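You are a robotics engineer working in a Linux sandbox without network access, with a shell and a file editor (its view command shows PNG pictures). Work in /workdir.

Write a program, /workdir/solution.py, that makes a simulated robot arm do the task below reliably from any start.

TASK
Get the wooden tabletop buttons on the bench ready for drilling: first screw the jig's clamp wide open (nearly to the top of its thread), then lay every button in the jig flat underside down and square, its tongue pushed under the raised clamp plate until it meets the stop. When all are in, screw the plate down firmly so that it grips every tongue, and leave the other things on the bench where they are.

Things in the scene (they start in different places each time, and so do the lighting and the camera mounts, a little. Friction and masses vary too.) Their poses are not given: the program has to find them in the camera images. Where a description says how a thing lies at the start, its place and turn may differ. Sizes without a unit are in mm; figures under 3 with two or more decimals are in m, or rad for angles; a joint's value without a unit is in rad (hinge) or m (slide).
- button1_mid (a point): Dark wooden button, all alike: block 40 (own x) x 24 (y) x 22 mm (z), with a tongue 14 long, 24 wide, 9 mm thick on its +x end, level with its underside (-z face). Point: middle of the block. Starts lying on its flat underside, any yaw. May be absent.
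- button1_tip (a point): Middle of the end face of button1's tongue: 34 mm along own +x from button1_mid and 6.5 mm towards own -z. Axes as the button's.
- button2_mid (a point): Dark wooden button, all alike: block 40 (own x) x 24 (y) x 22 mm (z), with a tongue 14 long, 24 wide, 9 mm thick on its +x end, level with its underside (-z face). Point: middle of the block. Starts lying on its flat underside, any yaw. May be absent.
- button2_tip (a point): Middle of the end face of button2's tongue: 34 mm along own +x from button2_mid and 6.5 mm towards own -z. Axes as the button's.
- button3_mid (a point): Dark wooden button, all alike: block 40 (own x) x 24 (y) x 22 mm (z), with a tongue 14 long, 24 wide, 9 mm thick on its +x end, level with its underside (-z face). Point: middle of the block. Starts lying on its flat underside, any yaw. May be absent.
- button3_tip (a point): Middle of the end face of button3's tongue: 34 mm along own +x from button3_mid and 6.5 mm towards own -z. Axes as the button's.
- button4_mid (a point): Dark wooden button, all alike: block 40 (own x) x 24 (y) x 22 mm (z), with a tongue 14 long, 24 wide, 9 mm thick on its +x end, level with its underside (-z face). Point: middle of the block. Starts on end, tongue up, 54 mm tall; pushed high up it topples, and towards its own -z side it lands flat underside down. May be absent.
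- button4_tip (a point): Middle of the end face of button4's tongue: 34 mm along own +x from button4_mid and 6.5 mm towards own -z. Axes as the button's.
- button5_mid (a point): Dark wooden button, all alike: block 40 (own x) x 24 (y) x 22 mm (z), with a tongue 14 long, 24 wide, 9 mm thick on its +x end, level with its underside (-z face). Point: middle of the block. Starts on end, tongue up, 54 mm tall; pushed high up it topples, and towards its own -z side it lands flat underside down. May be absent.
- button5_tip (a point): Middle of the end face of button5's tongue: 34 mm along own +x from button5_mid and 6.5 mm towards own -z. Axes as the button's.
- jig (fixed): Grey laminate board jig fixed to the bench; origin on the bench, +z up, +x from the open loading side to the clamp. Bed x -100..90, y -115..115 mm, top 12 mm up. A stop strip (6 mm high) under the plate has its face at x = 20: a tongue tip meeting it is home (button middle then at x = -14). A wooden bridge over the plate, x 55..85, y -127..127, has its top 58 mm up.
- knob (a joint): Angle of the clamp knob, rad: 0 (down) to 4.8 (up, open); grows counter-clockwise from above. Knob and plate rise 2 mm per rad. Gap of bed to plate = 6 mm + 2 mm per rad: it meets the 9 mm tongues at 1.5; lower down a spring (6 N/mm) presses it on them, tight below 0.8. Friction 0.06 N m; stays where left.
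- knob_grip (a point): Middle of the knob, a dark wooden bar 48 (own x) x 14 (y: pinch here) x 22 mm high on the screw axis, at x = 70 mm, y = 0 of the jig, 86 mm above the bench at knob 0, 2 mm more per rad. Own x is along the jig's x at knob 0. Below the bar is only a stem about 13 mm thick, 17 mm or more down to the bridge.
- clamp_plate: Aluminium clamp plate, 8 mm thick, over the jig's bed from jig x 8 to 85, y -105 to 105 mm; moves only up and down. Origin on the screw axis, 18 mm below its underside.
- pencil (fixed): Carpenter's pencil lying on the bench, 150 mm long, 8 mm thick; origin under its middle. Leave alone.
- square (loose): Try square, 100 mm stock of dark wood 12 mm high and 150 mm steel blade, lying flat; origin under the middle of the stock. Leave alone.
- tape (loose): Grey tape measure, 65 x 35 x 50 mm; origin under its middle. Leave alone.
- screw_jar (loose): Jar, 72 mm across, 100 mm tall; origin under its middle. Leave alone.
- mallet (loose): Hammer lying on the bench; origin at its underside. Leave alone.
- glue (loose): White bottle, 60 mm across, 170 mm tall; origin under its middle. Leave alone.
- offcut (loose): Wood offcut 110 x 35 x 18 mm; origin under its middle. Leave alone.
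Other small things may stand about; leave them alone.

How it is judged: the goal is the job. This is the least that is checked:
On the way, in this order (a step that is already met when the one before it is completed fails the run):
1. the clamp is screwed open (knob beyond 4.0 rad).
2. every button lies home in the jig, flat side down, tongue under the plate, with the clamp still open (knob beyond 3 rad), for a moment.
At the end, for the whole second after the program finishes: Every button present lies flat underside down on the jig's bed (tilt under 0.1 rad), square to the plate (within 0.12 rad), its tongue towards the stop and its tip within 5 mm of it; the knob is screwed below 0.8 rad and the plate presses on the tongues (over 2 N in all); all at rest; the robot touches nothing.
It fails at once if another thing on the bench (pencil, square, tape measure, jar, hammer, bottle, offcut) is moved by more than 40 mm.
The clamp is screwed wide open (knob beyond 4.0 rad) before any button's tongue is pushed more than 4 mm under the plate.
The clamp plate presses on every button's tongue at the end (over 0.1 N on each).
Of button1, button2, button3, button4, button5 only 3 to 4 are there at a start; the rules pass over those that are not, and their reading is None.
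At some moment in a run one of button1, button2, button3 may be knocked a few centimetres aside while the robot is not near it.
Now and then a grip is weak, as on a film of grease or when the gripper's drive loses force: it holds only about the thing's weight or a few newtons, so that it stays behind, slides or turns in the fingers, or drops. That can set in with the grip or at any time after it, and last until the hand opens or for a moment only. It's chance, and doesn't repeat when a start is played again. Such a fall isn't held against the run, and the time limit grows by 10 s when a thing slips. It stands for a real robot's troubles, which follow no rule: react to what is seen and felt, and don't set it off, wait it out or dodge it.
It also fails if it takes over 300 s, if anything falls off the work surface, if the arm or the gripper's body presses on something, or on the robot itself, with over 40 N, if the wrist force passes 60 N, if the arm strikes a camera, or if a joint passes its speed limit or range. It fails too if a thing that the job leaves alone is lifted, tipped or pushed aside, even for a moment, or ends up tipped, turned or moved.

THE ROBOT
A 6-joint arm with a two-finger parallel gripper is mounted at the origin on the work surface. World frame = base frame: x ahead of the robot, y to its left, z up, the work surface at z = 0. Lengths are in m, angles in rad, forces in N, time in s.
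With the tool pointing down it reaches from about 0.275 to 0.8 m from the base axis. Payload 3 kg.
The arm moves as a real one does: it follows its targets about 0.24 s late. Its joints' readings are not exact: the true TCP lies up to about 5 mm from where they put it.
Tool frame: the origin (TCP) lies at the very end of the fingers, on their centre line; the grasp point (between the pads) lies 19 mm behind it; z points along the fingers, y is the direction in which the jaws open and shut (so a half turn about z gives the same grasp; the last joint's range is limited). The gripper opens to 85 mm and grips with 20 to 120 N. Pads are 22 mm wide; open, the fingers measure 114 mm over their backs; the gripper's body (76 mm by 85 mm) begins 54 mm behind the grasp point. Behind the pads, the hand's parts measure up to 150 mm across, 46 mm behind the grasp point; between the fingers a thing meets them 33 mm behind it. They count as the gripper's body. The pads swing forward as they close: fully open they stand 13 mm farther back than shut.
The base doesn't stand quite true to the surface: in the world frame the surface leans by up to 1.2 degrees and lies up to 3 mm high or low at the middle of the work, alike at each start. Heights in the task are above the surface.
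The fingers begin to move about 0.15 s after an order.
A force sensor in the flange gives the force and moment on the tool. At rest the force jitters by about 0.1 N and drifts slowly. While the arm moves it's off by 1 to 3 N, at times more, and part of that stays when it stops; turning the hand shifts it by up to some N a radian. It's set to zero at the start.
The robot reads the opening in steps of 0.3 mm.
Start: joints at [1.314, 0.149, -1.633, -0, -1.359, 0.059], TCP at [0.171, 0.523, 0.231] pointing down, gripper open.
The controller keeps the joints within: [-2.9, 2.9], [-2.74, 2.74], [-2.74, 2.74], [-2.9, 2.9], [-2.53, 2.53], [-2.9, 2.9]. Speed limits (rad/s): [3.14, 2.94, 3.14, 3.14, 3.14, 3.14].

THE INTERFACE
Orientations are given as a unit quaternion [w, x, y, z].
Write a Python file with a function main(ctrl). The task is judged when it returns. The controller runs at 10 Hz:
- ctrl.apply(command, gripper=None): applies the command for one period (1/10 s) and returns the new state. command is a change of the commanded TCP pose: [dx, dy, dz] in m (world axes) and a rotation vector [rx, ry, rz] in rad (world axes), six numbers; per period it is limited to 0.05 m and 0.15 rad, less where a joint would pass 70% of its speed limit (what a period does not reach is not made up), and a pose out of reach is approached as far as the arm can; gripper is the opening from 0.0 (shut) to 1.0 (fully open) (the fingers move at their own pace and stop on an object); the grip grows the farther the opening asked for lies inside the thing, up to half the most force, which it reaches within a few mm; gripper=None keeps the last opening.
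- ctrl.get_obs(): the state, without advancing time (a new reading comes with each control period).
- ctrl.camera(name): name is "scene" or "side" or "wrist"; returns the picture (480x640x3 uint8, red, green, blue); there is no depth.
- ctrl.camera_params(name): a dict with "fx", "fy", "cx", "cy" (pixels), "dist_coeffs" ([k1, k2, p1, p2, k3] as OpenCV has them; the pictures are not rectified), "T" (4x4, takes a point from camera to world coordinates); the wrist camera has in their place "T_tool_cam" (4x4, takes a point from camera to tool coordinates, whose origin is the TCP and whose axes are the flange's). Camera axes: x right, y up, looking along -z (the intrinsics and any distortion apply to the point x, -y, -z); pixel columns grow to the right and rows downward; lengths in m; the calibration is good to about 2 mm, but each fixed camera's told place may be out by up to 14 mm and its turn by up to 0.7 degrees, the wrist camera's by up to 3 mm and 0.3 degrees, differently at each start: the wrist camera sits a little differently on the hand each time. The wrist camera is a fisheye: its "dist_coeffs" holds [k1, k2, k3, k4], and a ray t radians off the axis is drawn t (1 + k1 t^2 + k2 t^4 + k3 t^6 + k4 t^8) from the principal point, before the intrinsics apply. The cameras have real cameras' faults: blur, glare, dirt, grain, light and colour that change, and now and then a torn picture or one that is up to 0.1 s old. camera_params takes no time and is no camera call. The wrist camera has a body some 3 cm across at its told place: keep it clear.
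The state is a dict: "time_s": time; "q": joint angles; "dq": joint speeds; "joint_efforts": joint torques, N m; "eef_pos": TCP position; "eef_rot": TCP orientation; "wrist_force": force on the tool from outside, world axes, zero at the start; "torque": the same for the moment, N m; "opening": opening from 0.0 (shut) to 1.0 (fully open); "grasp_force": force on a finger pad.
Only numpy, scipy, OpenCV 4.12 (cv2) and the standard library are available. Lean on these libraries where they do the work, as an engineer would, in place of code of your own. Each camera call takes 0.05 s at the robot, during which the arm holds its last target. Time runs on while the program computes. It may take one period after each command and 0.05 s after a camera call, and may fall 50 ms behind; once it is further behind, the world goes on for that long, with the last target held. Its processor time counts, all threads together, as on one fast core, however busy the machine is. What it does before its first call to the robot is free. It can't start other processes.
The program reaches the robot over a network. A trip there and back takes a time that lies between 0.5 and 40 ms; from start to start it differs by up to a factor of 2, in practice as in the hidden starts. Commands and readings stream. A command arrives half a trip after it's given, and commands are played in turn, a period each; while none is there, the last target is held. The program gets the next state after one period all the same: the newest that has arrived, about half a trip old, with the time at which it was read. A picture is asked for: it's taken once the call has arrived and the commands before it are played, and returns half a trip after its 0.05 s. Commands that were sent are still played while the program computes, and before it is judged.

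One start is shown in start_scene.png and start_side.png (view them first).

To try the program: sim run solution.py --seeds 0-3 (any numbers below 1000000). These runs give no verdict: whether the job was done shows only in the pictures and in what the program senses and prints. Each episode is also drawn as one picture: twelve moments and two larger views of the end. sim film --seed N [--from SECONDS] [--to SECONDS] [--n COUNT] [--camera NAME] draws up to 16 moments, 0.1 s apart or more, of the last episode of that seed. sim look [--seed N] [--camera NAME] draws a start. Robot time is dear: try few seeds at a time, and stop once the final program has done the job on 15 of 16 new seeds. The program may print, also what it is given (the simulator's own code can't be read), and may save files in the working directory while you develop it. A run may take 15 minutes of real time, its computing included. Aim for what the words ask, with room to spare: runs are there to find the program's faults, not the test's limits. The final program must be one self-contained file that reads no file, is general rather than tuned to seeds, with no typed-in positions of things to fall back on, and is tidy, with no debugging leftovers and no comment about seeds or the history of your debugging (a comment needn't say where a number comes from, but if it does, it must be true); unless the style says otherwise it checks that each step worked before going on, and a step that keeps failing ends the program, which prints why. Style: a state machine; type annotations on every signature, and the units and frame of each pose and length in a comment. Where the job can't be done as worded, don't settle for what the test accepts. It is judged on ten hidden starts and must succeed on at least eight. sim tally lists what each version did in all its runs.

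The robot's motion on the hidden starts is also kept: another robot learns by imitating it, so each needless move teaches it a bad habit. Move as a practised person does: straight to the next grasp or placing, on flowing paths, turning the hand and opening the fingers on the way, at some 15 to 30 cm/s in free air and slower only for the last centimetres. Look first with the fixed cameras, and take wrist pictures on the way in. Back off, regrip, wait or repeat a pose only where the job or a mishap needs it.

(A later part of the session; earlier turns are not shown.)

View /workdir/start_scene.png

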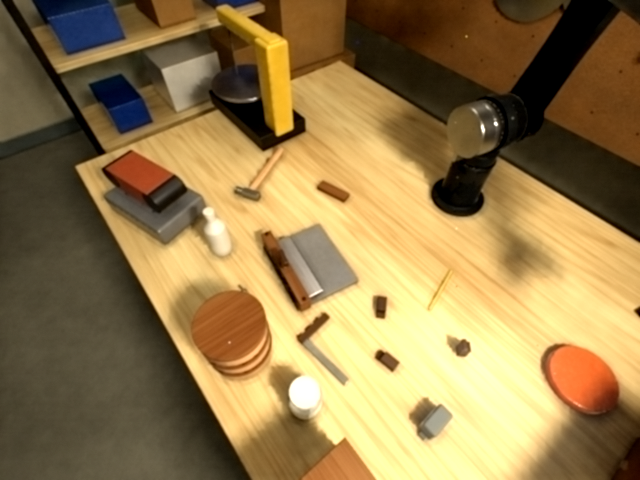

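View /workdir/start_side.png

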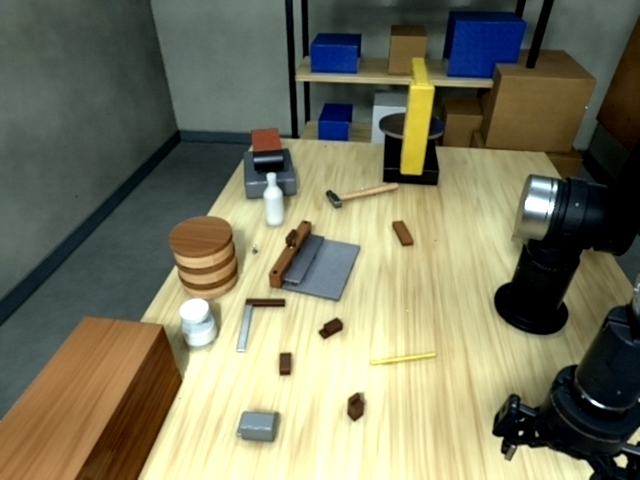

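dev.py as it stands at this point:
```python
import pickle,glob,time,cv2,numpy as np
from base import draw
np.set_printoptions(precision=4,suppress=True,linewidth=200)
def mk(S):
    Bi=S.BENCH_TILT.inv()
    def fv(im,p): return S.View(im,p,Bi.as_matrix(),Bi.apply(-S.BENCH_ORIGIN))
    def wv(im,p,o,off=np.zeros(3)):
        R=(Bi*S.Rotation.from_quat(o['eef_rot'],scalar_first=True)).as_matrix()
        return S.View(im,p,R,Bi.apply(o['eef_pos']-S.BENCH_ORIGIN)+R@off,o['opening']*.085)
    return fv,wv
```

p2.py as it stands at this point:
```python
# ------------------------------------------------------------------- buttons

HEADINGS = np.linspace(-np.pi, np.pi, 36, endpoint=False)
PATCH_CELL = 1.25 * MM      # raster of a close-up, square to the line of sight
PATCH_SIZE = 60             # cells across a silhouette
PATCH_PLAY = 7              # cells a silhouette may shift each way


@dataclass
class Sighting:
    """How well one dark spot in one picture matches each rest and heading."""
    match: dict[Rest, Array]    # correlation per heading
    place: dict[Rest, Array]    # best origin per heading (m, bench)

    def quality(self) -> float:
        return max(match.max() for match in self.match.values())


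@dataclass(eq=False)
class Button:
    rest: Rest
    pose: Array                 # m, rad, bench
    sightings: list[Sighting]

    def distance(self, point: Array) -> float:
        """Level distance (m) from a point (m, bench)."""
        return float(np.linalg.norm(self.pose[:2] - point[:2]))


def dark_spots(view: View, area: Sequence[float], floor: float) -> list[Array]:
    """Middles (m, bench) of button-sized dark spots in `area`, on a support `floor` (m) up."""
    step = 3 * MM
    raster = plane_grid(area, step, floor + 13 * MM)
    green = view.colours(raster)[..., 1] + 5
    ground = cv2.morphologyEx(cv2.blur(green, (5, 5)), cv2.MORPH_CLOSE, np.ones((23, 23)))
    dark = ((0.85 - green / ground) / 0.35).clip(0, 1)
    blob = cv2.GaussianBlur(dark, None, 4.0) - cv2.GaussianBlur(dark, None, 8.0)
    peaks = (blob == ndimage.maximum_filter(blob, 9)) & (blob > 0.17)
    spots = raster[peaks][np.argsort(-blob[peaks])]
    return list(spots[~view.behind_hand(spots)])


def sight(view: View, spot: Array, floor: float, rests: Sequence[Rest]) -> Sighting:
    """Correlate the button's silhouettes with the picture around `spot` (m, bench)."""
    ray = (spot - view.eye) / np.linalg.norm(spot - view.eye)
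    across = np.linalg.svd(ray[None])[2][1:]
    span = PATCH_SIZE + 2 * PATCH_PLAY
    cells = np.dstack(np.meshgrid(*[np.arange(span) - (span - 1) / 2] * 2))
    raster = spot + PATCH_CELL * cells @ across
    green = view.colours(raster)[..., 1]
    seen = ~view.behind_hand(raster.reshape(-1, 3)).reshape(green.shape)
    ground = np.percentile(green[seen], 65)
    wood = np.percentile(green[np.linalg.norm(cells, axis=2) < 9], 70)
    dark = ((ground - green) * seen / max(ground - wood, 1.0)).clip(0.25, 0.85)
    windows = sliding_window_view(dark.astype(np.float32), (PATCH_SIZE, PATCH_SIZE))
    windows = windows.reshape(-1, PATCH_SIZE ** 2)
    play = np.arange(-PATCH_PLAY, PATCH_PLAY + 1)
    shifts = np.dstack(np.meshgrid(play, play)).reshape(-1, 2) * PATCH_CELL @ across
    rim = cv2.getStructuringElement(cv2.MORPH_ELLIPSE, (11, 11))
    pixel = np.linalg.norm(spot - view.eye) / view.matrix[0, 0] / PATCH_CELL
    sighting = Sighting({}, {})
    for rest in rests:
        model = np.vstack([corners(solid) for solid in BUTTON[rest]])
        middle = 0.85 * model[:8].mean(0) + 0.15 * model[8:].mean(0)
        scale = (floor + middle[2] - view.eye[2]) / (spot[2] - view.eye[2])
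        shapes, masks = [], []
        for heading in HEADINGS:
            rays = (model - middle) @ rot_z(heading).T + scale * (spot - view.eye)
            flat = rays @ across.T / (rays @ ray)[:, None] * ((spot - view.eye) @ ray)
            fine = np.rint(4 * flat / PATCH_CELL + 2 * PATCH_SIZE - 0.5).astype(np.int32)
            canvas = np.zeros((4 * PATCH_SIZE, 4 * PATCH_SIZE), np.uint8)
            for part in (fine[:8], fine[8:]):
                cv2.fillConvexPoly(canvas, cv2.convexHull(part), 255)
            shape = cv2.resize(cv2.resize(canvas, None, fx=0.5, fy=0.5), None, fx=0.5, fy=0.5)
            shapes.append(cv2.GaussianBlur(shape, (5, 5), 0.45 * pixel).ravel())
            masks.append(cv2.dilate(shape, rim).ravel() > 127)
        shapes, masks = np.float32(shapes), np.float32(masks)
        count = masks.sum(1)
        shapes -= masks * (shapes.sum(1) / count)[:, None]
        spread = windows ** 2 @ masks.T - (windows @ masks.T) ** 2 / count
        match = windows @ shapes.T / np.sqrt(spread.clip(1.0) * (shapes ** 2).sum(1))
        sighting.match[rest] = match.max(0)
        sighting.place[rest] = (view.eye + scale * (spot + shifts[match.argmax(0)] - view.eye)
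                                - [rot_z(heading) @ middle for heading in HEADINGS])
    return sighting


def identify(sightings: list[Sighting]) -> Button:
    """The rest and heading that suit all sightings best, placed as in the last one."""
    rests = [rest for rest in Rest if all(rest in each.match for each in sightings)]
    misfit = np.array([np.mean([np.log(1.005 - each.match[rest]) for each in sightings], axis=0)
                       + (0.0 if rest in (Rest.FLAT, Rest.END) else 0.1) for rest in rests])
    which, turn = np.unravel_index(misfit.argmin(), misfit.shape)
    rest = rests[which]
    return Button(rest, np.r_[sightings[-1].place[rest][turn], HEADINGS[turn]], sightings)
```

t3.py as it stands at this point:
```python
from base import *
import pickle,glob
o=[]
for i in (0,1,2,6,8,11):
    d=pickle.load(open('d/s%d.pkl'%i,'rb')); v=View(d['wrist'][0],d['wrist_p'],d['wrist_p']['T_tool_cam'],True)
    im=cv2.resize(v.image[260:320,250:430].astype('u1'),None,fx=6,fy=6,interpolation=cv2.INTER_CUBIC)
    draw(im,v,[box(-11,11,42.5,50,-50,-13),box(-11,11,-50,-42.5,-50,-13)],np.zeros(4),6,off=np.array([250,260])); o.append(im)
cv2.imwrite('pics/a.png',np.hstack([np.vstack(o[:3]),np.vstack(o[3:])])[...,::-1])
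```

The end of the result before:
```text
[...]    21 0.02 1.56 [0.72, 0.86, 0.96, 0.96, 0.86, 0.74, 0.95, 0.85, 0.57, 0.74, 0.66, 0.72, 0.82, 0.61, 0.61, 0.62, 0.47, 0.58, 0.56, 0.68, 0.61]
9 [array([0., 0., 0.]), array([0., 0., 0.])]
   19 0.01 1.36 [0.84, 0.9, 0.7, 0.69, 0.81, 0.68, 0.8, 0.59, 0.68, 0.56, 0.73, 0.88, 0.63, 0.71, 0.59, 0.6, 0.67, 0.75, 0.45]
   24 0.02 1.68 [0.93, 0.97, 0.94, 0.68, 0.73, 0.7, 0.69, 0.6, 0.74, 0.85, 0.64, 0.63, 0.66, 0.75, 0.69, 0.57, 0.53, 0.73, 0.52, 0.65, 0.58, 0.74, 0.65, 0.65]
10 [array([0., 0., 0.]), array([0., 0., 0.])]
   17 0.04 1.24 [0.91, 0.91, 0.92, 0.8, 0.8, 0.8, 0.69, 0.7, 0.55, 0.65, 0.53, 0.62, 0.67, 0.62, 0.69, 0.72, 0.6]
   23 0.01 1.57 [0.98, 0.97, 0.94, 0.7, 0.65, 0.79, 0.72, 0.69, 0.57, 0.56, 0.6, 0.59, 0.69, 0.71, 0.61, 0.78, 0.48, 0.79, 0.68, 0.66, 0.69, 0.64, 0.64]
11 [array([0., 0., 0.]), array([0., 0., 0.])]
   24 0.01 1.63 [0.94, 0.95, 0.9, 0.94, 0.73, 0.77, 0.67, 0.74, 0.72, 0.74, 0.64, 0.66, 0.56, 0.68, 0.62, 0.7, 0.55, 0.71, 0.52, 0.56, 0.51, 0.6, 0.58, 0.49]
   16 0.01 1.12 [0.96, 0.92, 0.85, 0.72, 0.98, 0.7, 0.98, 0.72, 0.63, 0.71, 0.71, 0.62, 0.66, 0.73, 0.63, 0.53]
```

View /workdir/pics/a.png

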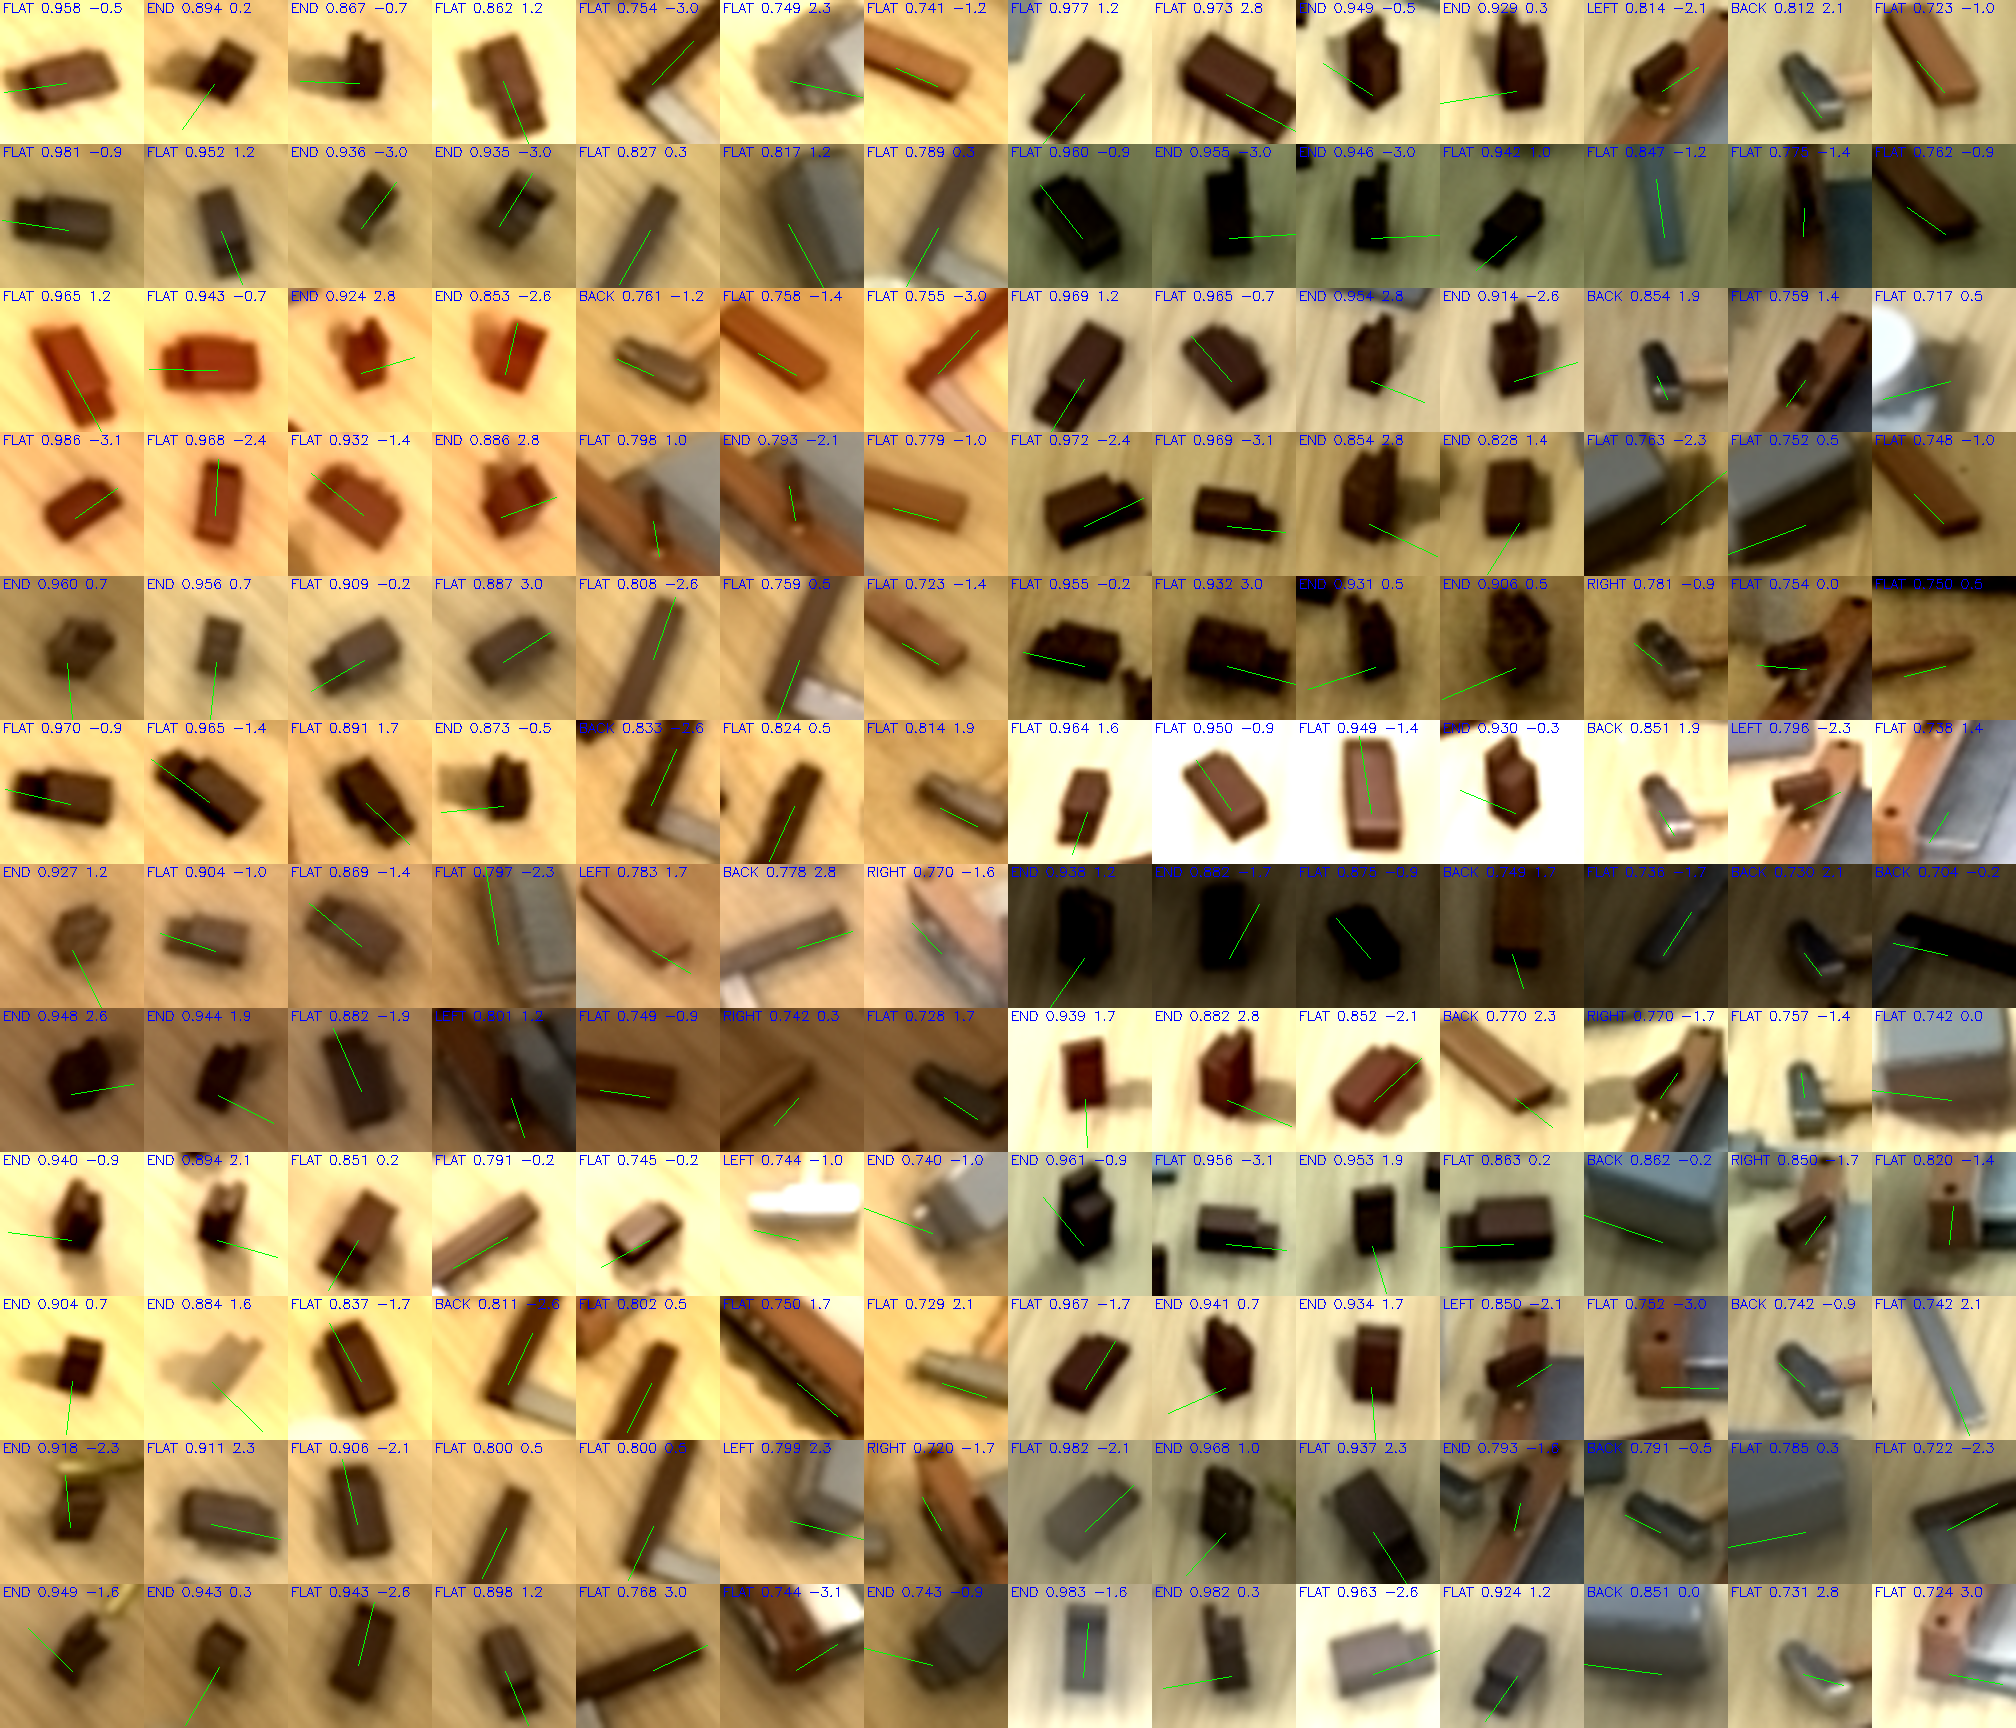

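```bash
cd /workdir; python3 - <<'E'
s=open('p2.py').read()
s=s.replace("dark = ((0.85 - green / ground) / 0.35).clip(0, 1)","dark = (0.9 - green / ground).clip(0)\n    dark /= ndimage.maximum_filter(dark, 21).clip(0.3)").replace("PATCH_PLAY = 7 ","PATCH_PLAY = 8 ").replace("clip(0.25, 0.85)","clip(0.35, 0.9)")
open('p2.py','w').write(s)
E
cat > t6.py <<'E'
from dev import *
open('lib.py','w').write(open('p1.py').read()+open('p2.py').read())
import lib as S
from lib import *
fv,wv=mk(S)
for i in range(12):
    d=pickle.load(open('d/s%d.pkl'%i,'rb'))
    for im in d['wrist'][:2]:
        view = View(im, d['wrist_p'], np.eye(3), np.zeros(3), FULL_GAP); view.hand = []
        p,s=fit_outline(view, OPEN_PADS, np.zeros(4), [6 * MM, 6 * MM, 3 * MM, 0], MM);print(i,(-p[:3]*1e3).round(1),round(s,2),end=' ')
    print()
    for v in [fv(d[c][0],d[c+'_p']) for c in('scene','side')]:
        sp=dark_spots(v,WORK_AREA,0); sp=[s for s in sp if .25<np.hypot(*s[:2])<.8]
        ss=[sight(v,s,0,[Rest.FLAT,Rest.END]) for s in sp]; print('  ',[round(float(s.quality()),2) for s in ss])
rows=[]
for f in sorted(glob.glob('d/e1_*')):
    d=pickle.load(open(f,'rb'))
    for k in(0,1):
        v=wv(d['shots'][k][0],d['P']['wrist'],d['shots'][k][1]);row=[]
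        ss=[sight(v,s,0,list(Rest)) for s in dark_spots(v,(.3,.75,-.05,.5),0)];ss.sort(key=lambda s:-s.quality())
        for s in ss[:7]:
            b=identify([s]); uv=v.project(b.pose[None,:3]+[0,0,.015])[0].astype(int)-27
            im=cv2.resize(cv2.getRectSubPix(v.image.astype('u1'),(54,54),tuple(uv+26.5)),None,fx=4,fy=4,interpolation=cv2.INTER_CUBIC)
            p,su=fit_outline(v,BUTTON[b.rest],b.pose,[.002,.002,0,.1],.0015)
            draw(im,v,BUTTON[b.rest],p,4,off=uv)
            cv2.putText(im,'%s %.3f %.2f %.2f'%(b.rest.name,s.quality(),p[3],su),(2,12),0,.45,(0,0,255));cv2.putText(im,' '.join('%d'%(m.max()*1000) for m in s.match.values()),(2,210),0,.45,(0,0,255)); row.append(im)
        while len(row)%7: row.append(im*0)
        rows.append(np.hstack(row))
cv2.imwrite('pics/a.png',np.vstack(rows)[...,::-1])
E
OMP_NUM_THREADS=1 python3 t6.py
```

View /workdir/pics/a.png

```text
0 [-0. -0. -0.] 0.0 0 [-0. -0. -0.] 0.0 
   [0.88, 0.9, 0.89, 0.75, 0.96, 0.96, 0.69, 0.55, 0.67, 0.67, 0.76, 0.74, 0.63, 0.58, 0.69, 0.64, 0.64]
   [0.93, 0.94, 0.97, 0.95, 0.77, 0.61, 0.68, 0.58, 0.77, 0.73, 0.68, 0.6, 0.75, 0.63, 0.56, 0.56, 0.68, 0.62, 0.59, 0.69, 0.56, 0.51, 0.51, 0.54, 0.51, 0.7, 0.47]
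1 [-0. -0. -0.] 0.0 1 [-0. -0. -0.] 0.0 
   [0.92, 0.95, 0.97, 0.81, 0.95, 0.82, 0.76, 0.54, 0.55, 0.77, 0.71, 0.78, 0.71, 0.72, 0.62, 0.59, 0.6, 0.63, 0.64, 0.51, 0.43]
   [0.93, 0.96, 0.96, 0.65, 0.93, 0.79, 0.59, 0.56, 0.66, 0.76, 0.76, 0.46, 0.61, 0.59, 0.69, 0.84, 0.74, 0.6, 0.71, 0.72, 0.6, 0.62, 0.75, 0.62, 0.46, 0.59, 0.65, 0.53]
2 [-0. -0. -0.] 0.0 2 [-0. -0. -0.] 0.0 
   [0.87, 0.92, 0.97, 0.95, 0.66, 0.72, 0.7, 0.73, 0.76, 0.77, 0.77, 0.64, 0.74, 0.5, 0.71, 0.67, 0.5, 0.64, 0.45, 0.66, 0.5, 0.58, 0.51, 0.6]
   [0.57, 0.91, 0.96, 0.71, 0.94, 0.95, 0.71, 0.6, 0.83, 0.59, 0.65, 0.7, 0.65, 0.51, 0.68, 0.64, 0.49, 0.66, 0.55, 0.6, 0.79, 0.59, 0.62, 0.63, 0.57, 0.57, 0.6, 0.5, 0.54, 0.58, 0.66]
3 [-0. -0. -0.] 0.0 3 [-0. -0. -0.] 0.0 
   [0.98, 0.89, 0.77, 0.94, 0.97, 0.7, 0.72, 0.79, 0.72, 0.78, 0.74, 0.74, 0.67, 0.64, 0.75, 0.78, 0.63, 0.7, 0.75, 0.57, 0.42, 0.78, 0.59]
   [0.98, 0.98, 0.87, 0.84, 0.6, 0.77, 0.61, 0.71, 0.64, 0.71, 0.74, 0.69, 0.66, 0.56, 0.73, 0.73, 0.74, 0.64, 0.57, 0.7, 0.56, 0.62, 0.58, 0.48]
4 [-0. -0. -0.] 0.0 4 [-0. -0. -0.] 0.0 
   [0.96, 0.93, 0.96, 0.94, 0.78, 0.6, 0.74, 0.73, 0.65, 0.67, 0.65, 0.48, 0.6, 0.49, 0.65, 0.56, 0.7, 0.69, 0.5, 0.67, 0.7, 0.6]
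   [0.94, 0.95, 0.91, 0.92, 0.74, 0.73, 0.62, 0.71, 0.74, 0.71, 0.53, 0.58, 0.53, 0.64, 0.59, 0.67, 0.5, 0.62, 0.7, 0.64, 0.58, 0.56, 0.54, 0.58]
5 [-0. -0. -0.] 0.0 5 [-0. -0. -0.] 0.0 
   [0.89, 0.91, 0.97, 0.98, 0.75, 0.8, 0.8, 0.78, 0.66, 0.74, 0.45, 0.58, 0.53, 0.75, 0.64, 0.72, 0.65, 0.69, 0.48, 0.59, 0.61]
   [0.9, 0.9, 0.93, 0.81, 0.71, 0.77, 0.7, 0.62, 0.95, 0.61, 0.56, 0.57, 0.62, 0.66, 0.53, 0.57, 0.73, 0.65, 0.76, 0.46]
6 [-0. -0. -0.] 0.0 6 [-0. -0. -0.] 0.0 
   [0.95, 0.91, 0.93, 0.73, 0.65, 0.68, 0.69, 0.58, 0.55, 0.71, 0.81, 0.71, 0.6, 0.73, 0.57, 0.65, 0.63]
   [0.95, 0.9, 0.91, 0.67, 0.7, 0.65, 0.69, 0.7, 0.66, 0.74, 0.51, 0.57, 0.55, 0.54, 0.65, 0.58, 0.56, 0.53, 0.57, 0.51, 0.59, 0.64, 0.68, 0.73, 0.65, 0.58, 0.42, 0.76]
7 [-0. -0. -0.] 0.0 7 [-0. -0. -0.] 0.0 
   [0.95, 0.95, 0.9, 0.63, 0.46, 0.66, 0.67, 0.66, 0.76, 0.69, 0.72, 0.73, 0.73, 0.74, 0.62, 0.67, 0.64, 0.59, 0.68, 0.54, 0.58, 0.56, 0.43, 0.61, 0.46, 0.57]
   [0.88, 0.87, 0.94, 0.79, 0.73, 0.72, 0.78, 0.69, 0.59, 0.58, 0.63, 0.71, 0.67, 0.67, 0.57, 0.55, 0.68, 0.65, 0.73, 0.63, 0.63, 0.65, 0.66, 0.46, 0.53]
8 [-0. -0. -0.] 0.0 8 [-0. -0. -0.] 0.0 
   [0.92, 0.91, 0.89, 0.67, 0.69, 0.47, 0.77, 0.81, 0.75, 0.6, 0.71, 0.54, 0.52, 0.68, 0.55, 0.49, 0.61, 0.48, 0.63, 0.68, 0.69]
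   [0.94, 0.89, 0.94, 0.95, 0.63, 0.8, 0.69, 0.65, 0.82, 0.7, 0.5, 0.59, 0.57, 0.72, 0.43, 0.69, 0.84, 0.57, 0.59, 0.47, 0.71, 0.54]
9 [-0. -0. -0.] 0.0 9 [-0. -0. -0.] 0.0 
   [0.9, 0.86, 0.91, 0.69, 0.76, 0.76, 0.74, 0.7, 0.53, 0.68, 0.73, 0.7, 0.62, 0.63, 0.71, 0.73, 0.49, 0.64, 0.79, 0.69]
   [0.92, 0.92, 0.95, 0.59, 0.7, 0.64, 0.82, 0.63, 0.74, 0.72, 0.61, 0.69, 0.65, 0.76, 0.64, 0.62, 0.6, 0.71, 0.56, 0.5, 0.63, 0.69, 0.79, 0.51, 0.47, 0.55, 0.62, 0.67]
10 [-0. -0. -0.] 0.0 10 [-0. -0. -0.] 0.0 
   [0.93, 0.93, 0.94, 0.77, 0.52, 0.77, 0.7, 0.6, 0.74, 0.51, 0.69, 0.57, 0.62, 0.62, 0.65]
   [0.97, 0.94, 0.99, 0.69, 0.62, 0.71, 0.72, 0.72, 0.78, 0.66, 0.64, 0.69, 0.61, 0.58, 0.56, 0.59, 0.68, 0.68, 0.73, 0.64, 0.58, 0.67, 0.48, 0.46]
11 [-0. -0. -0.] 0.0 11 [-0. -0. -0.] 0.0 
   [0.94, 0.96, 0.96, 0.96, 0.73, 0.73, 0.77, 0.64, 0.77, 0.63, 0.6, 0.64, 0.56, 0.68, 0.64, 0.56, 0.69, 0.63, 0.52, 0.59, 0.73, 0.54, 0.51, 0.76]
   [0.97, 0.83, 0.97, 0.94, 0.73, 0.68, 0.68, 0.96, 0.74, 0.98, 0.71, 0.68, 0.61, 0.7, 0.62, 0.59, 0.57, 0.56, 0.51, 0.86]
```

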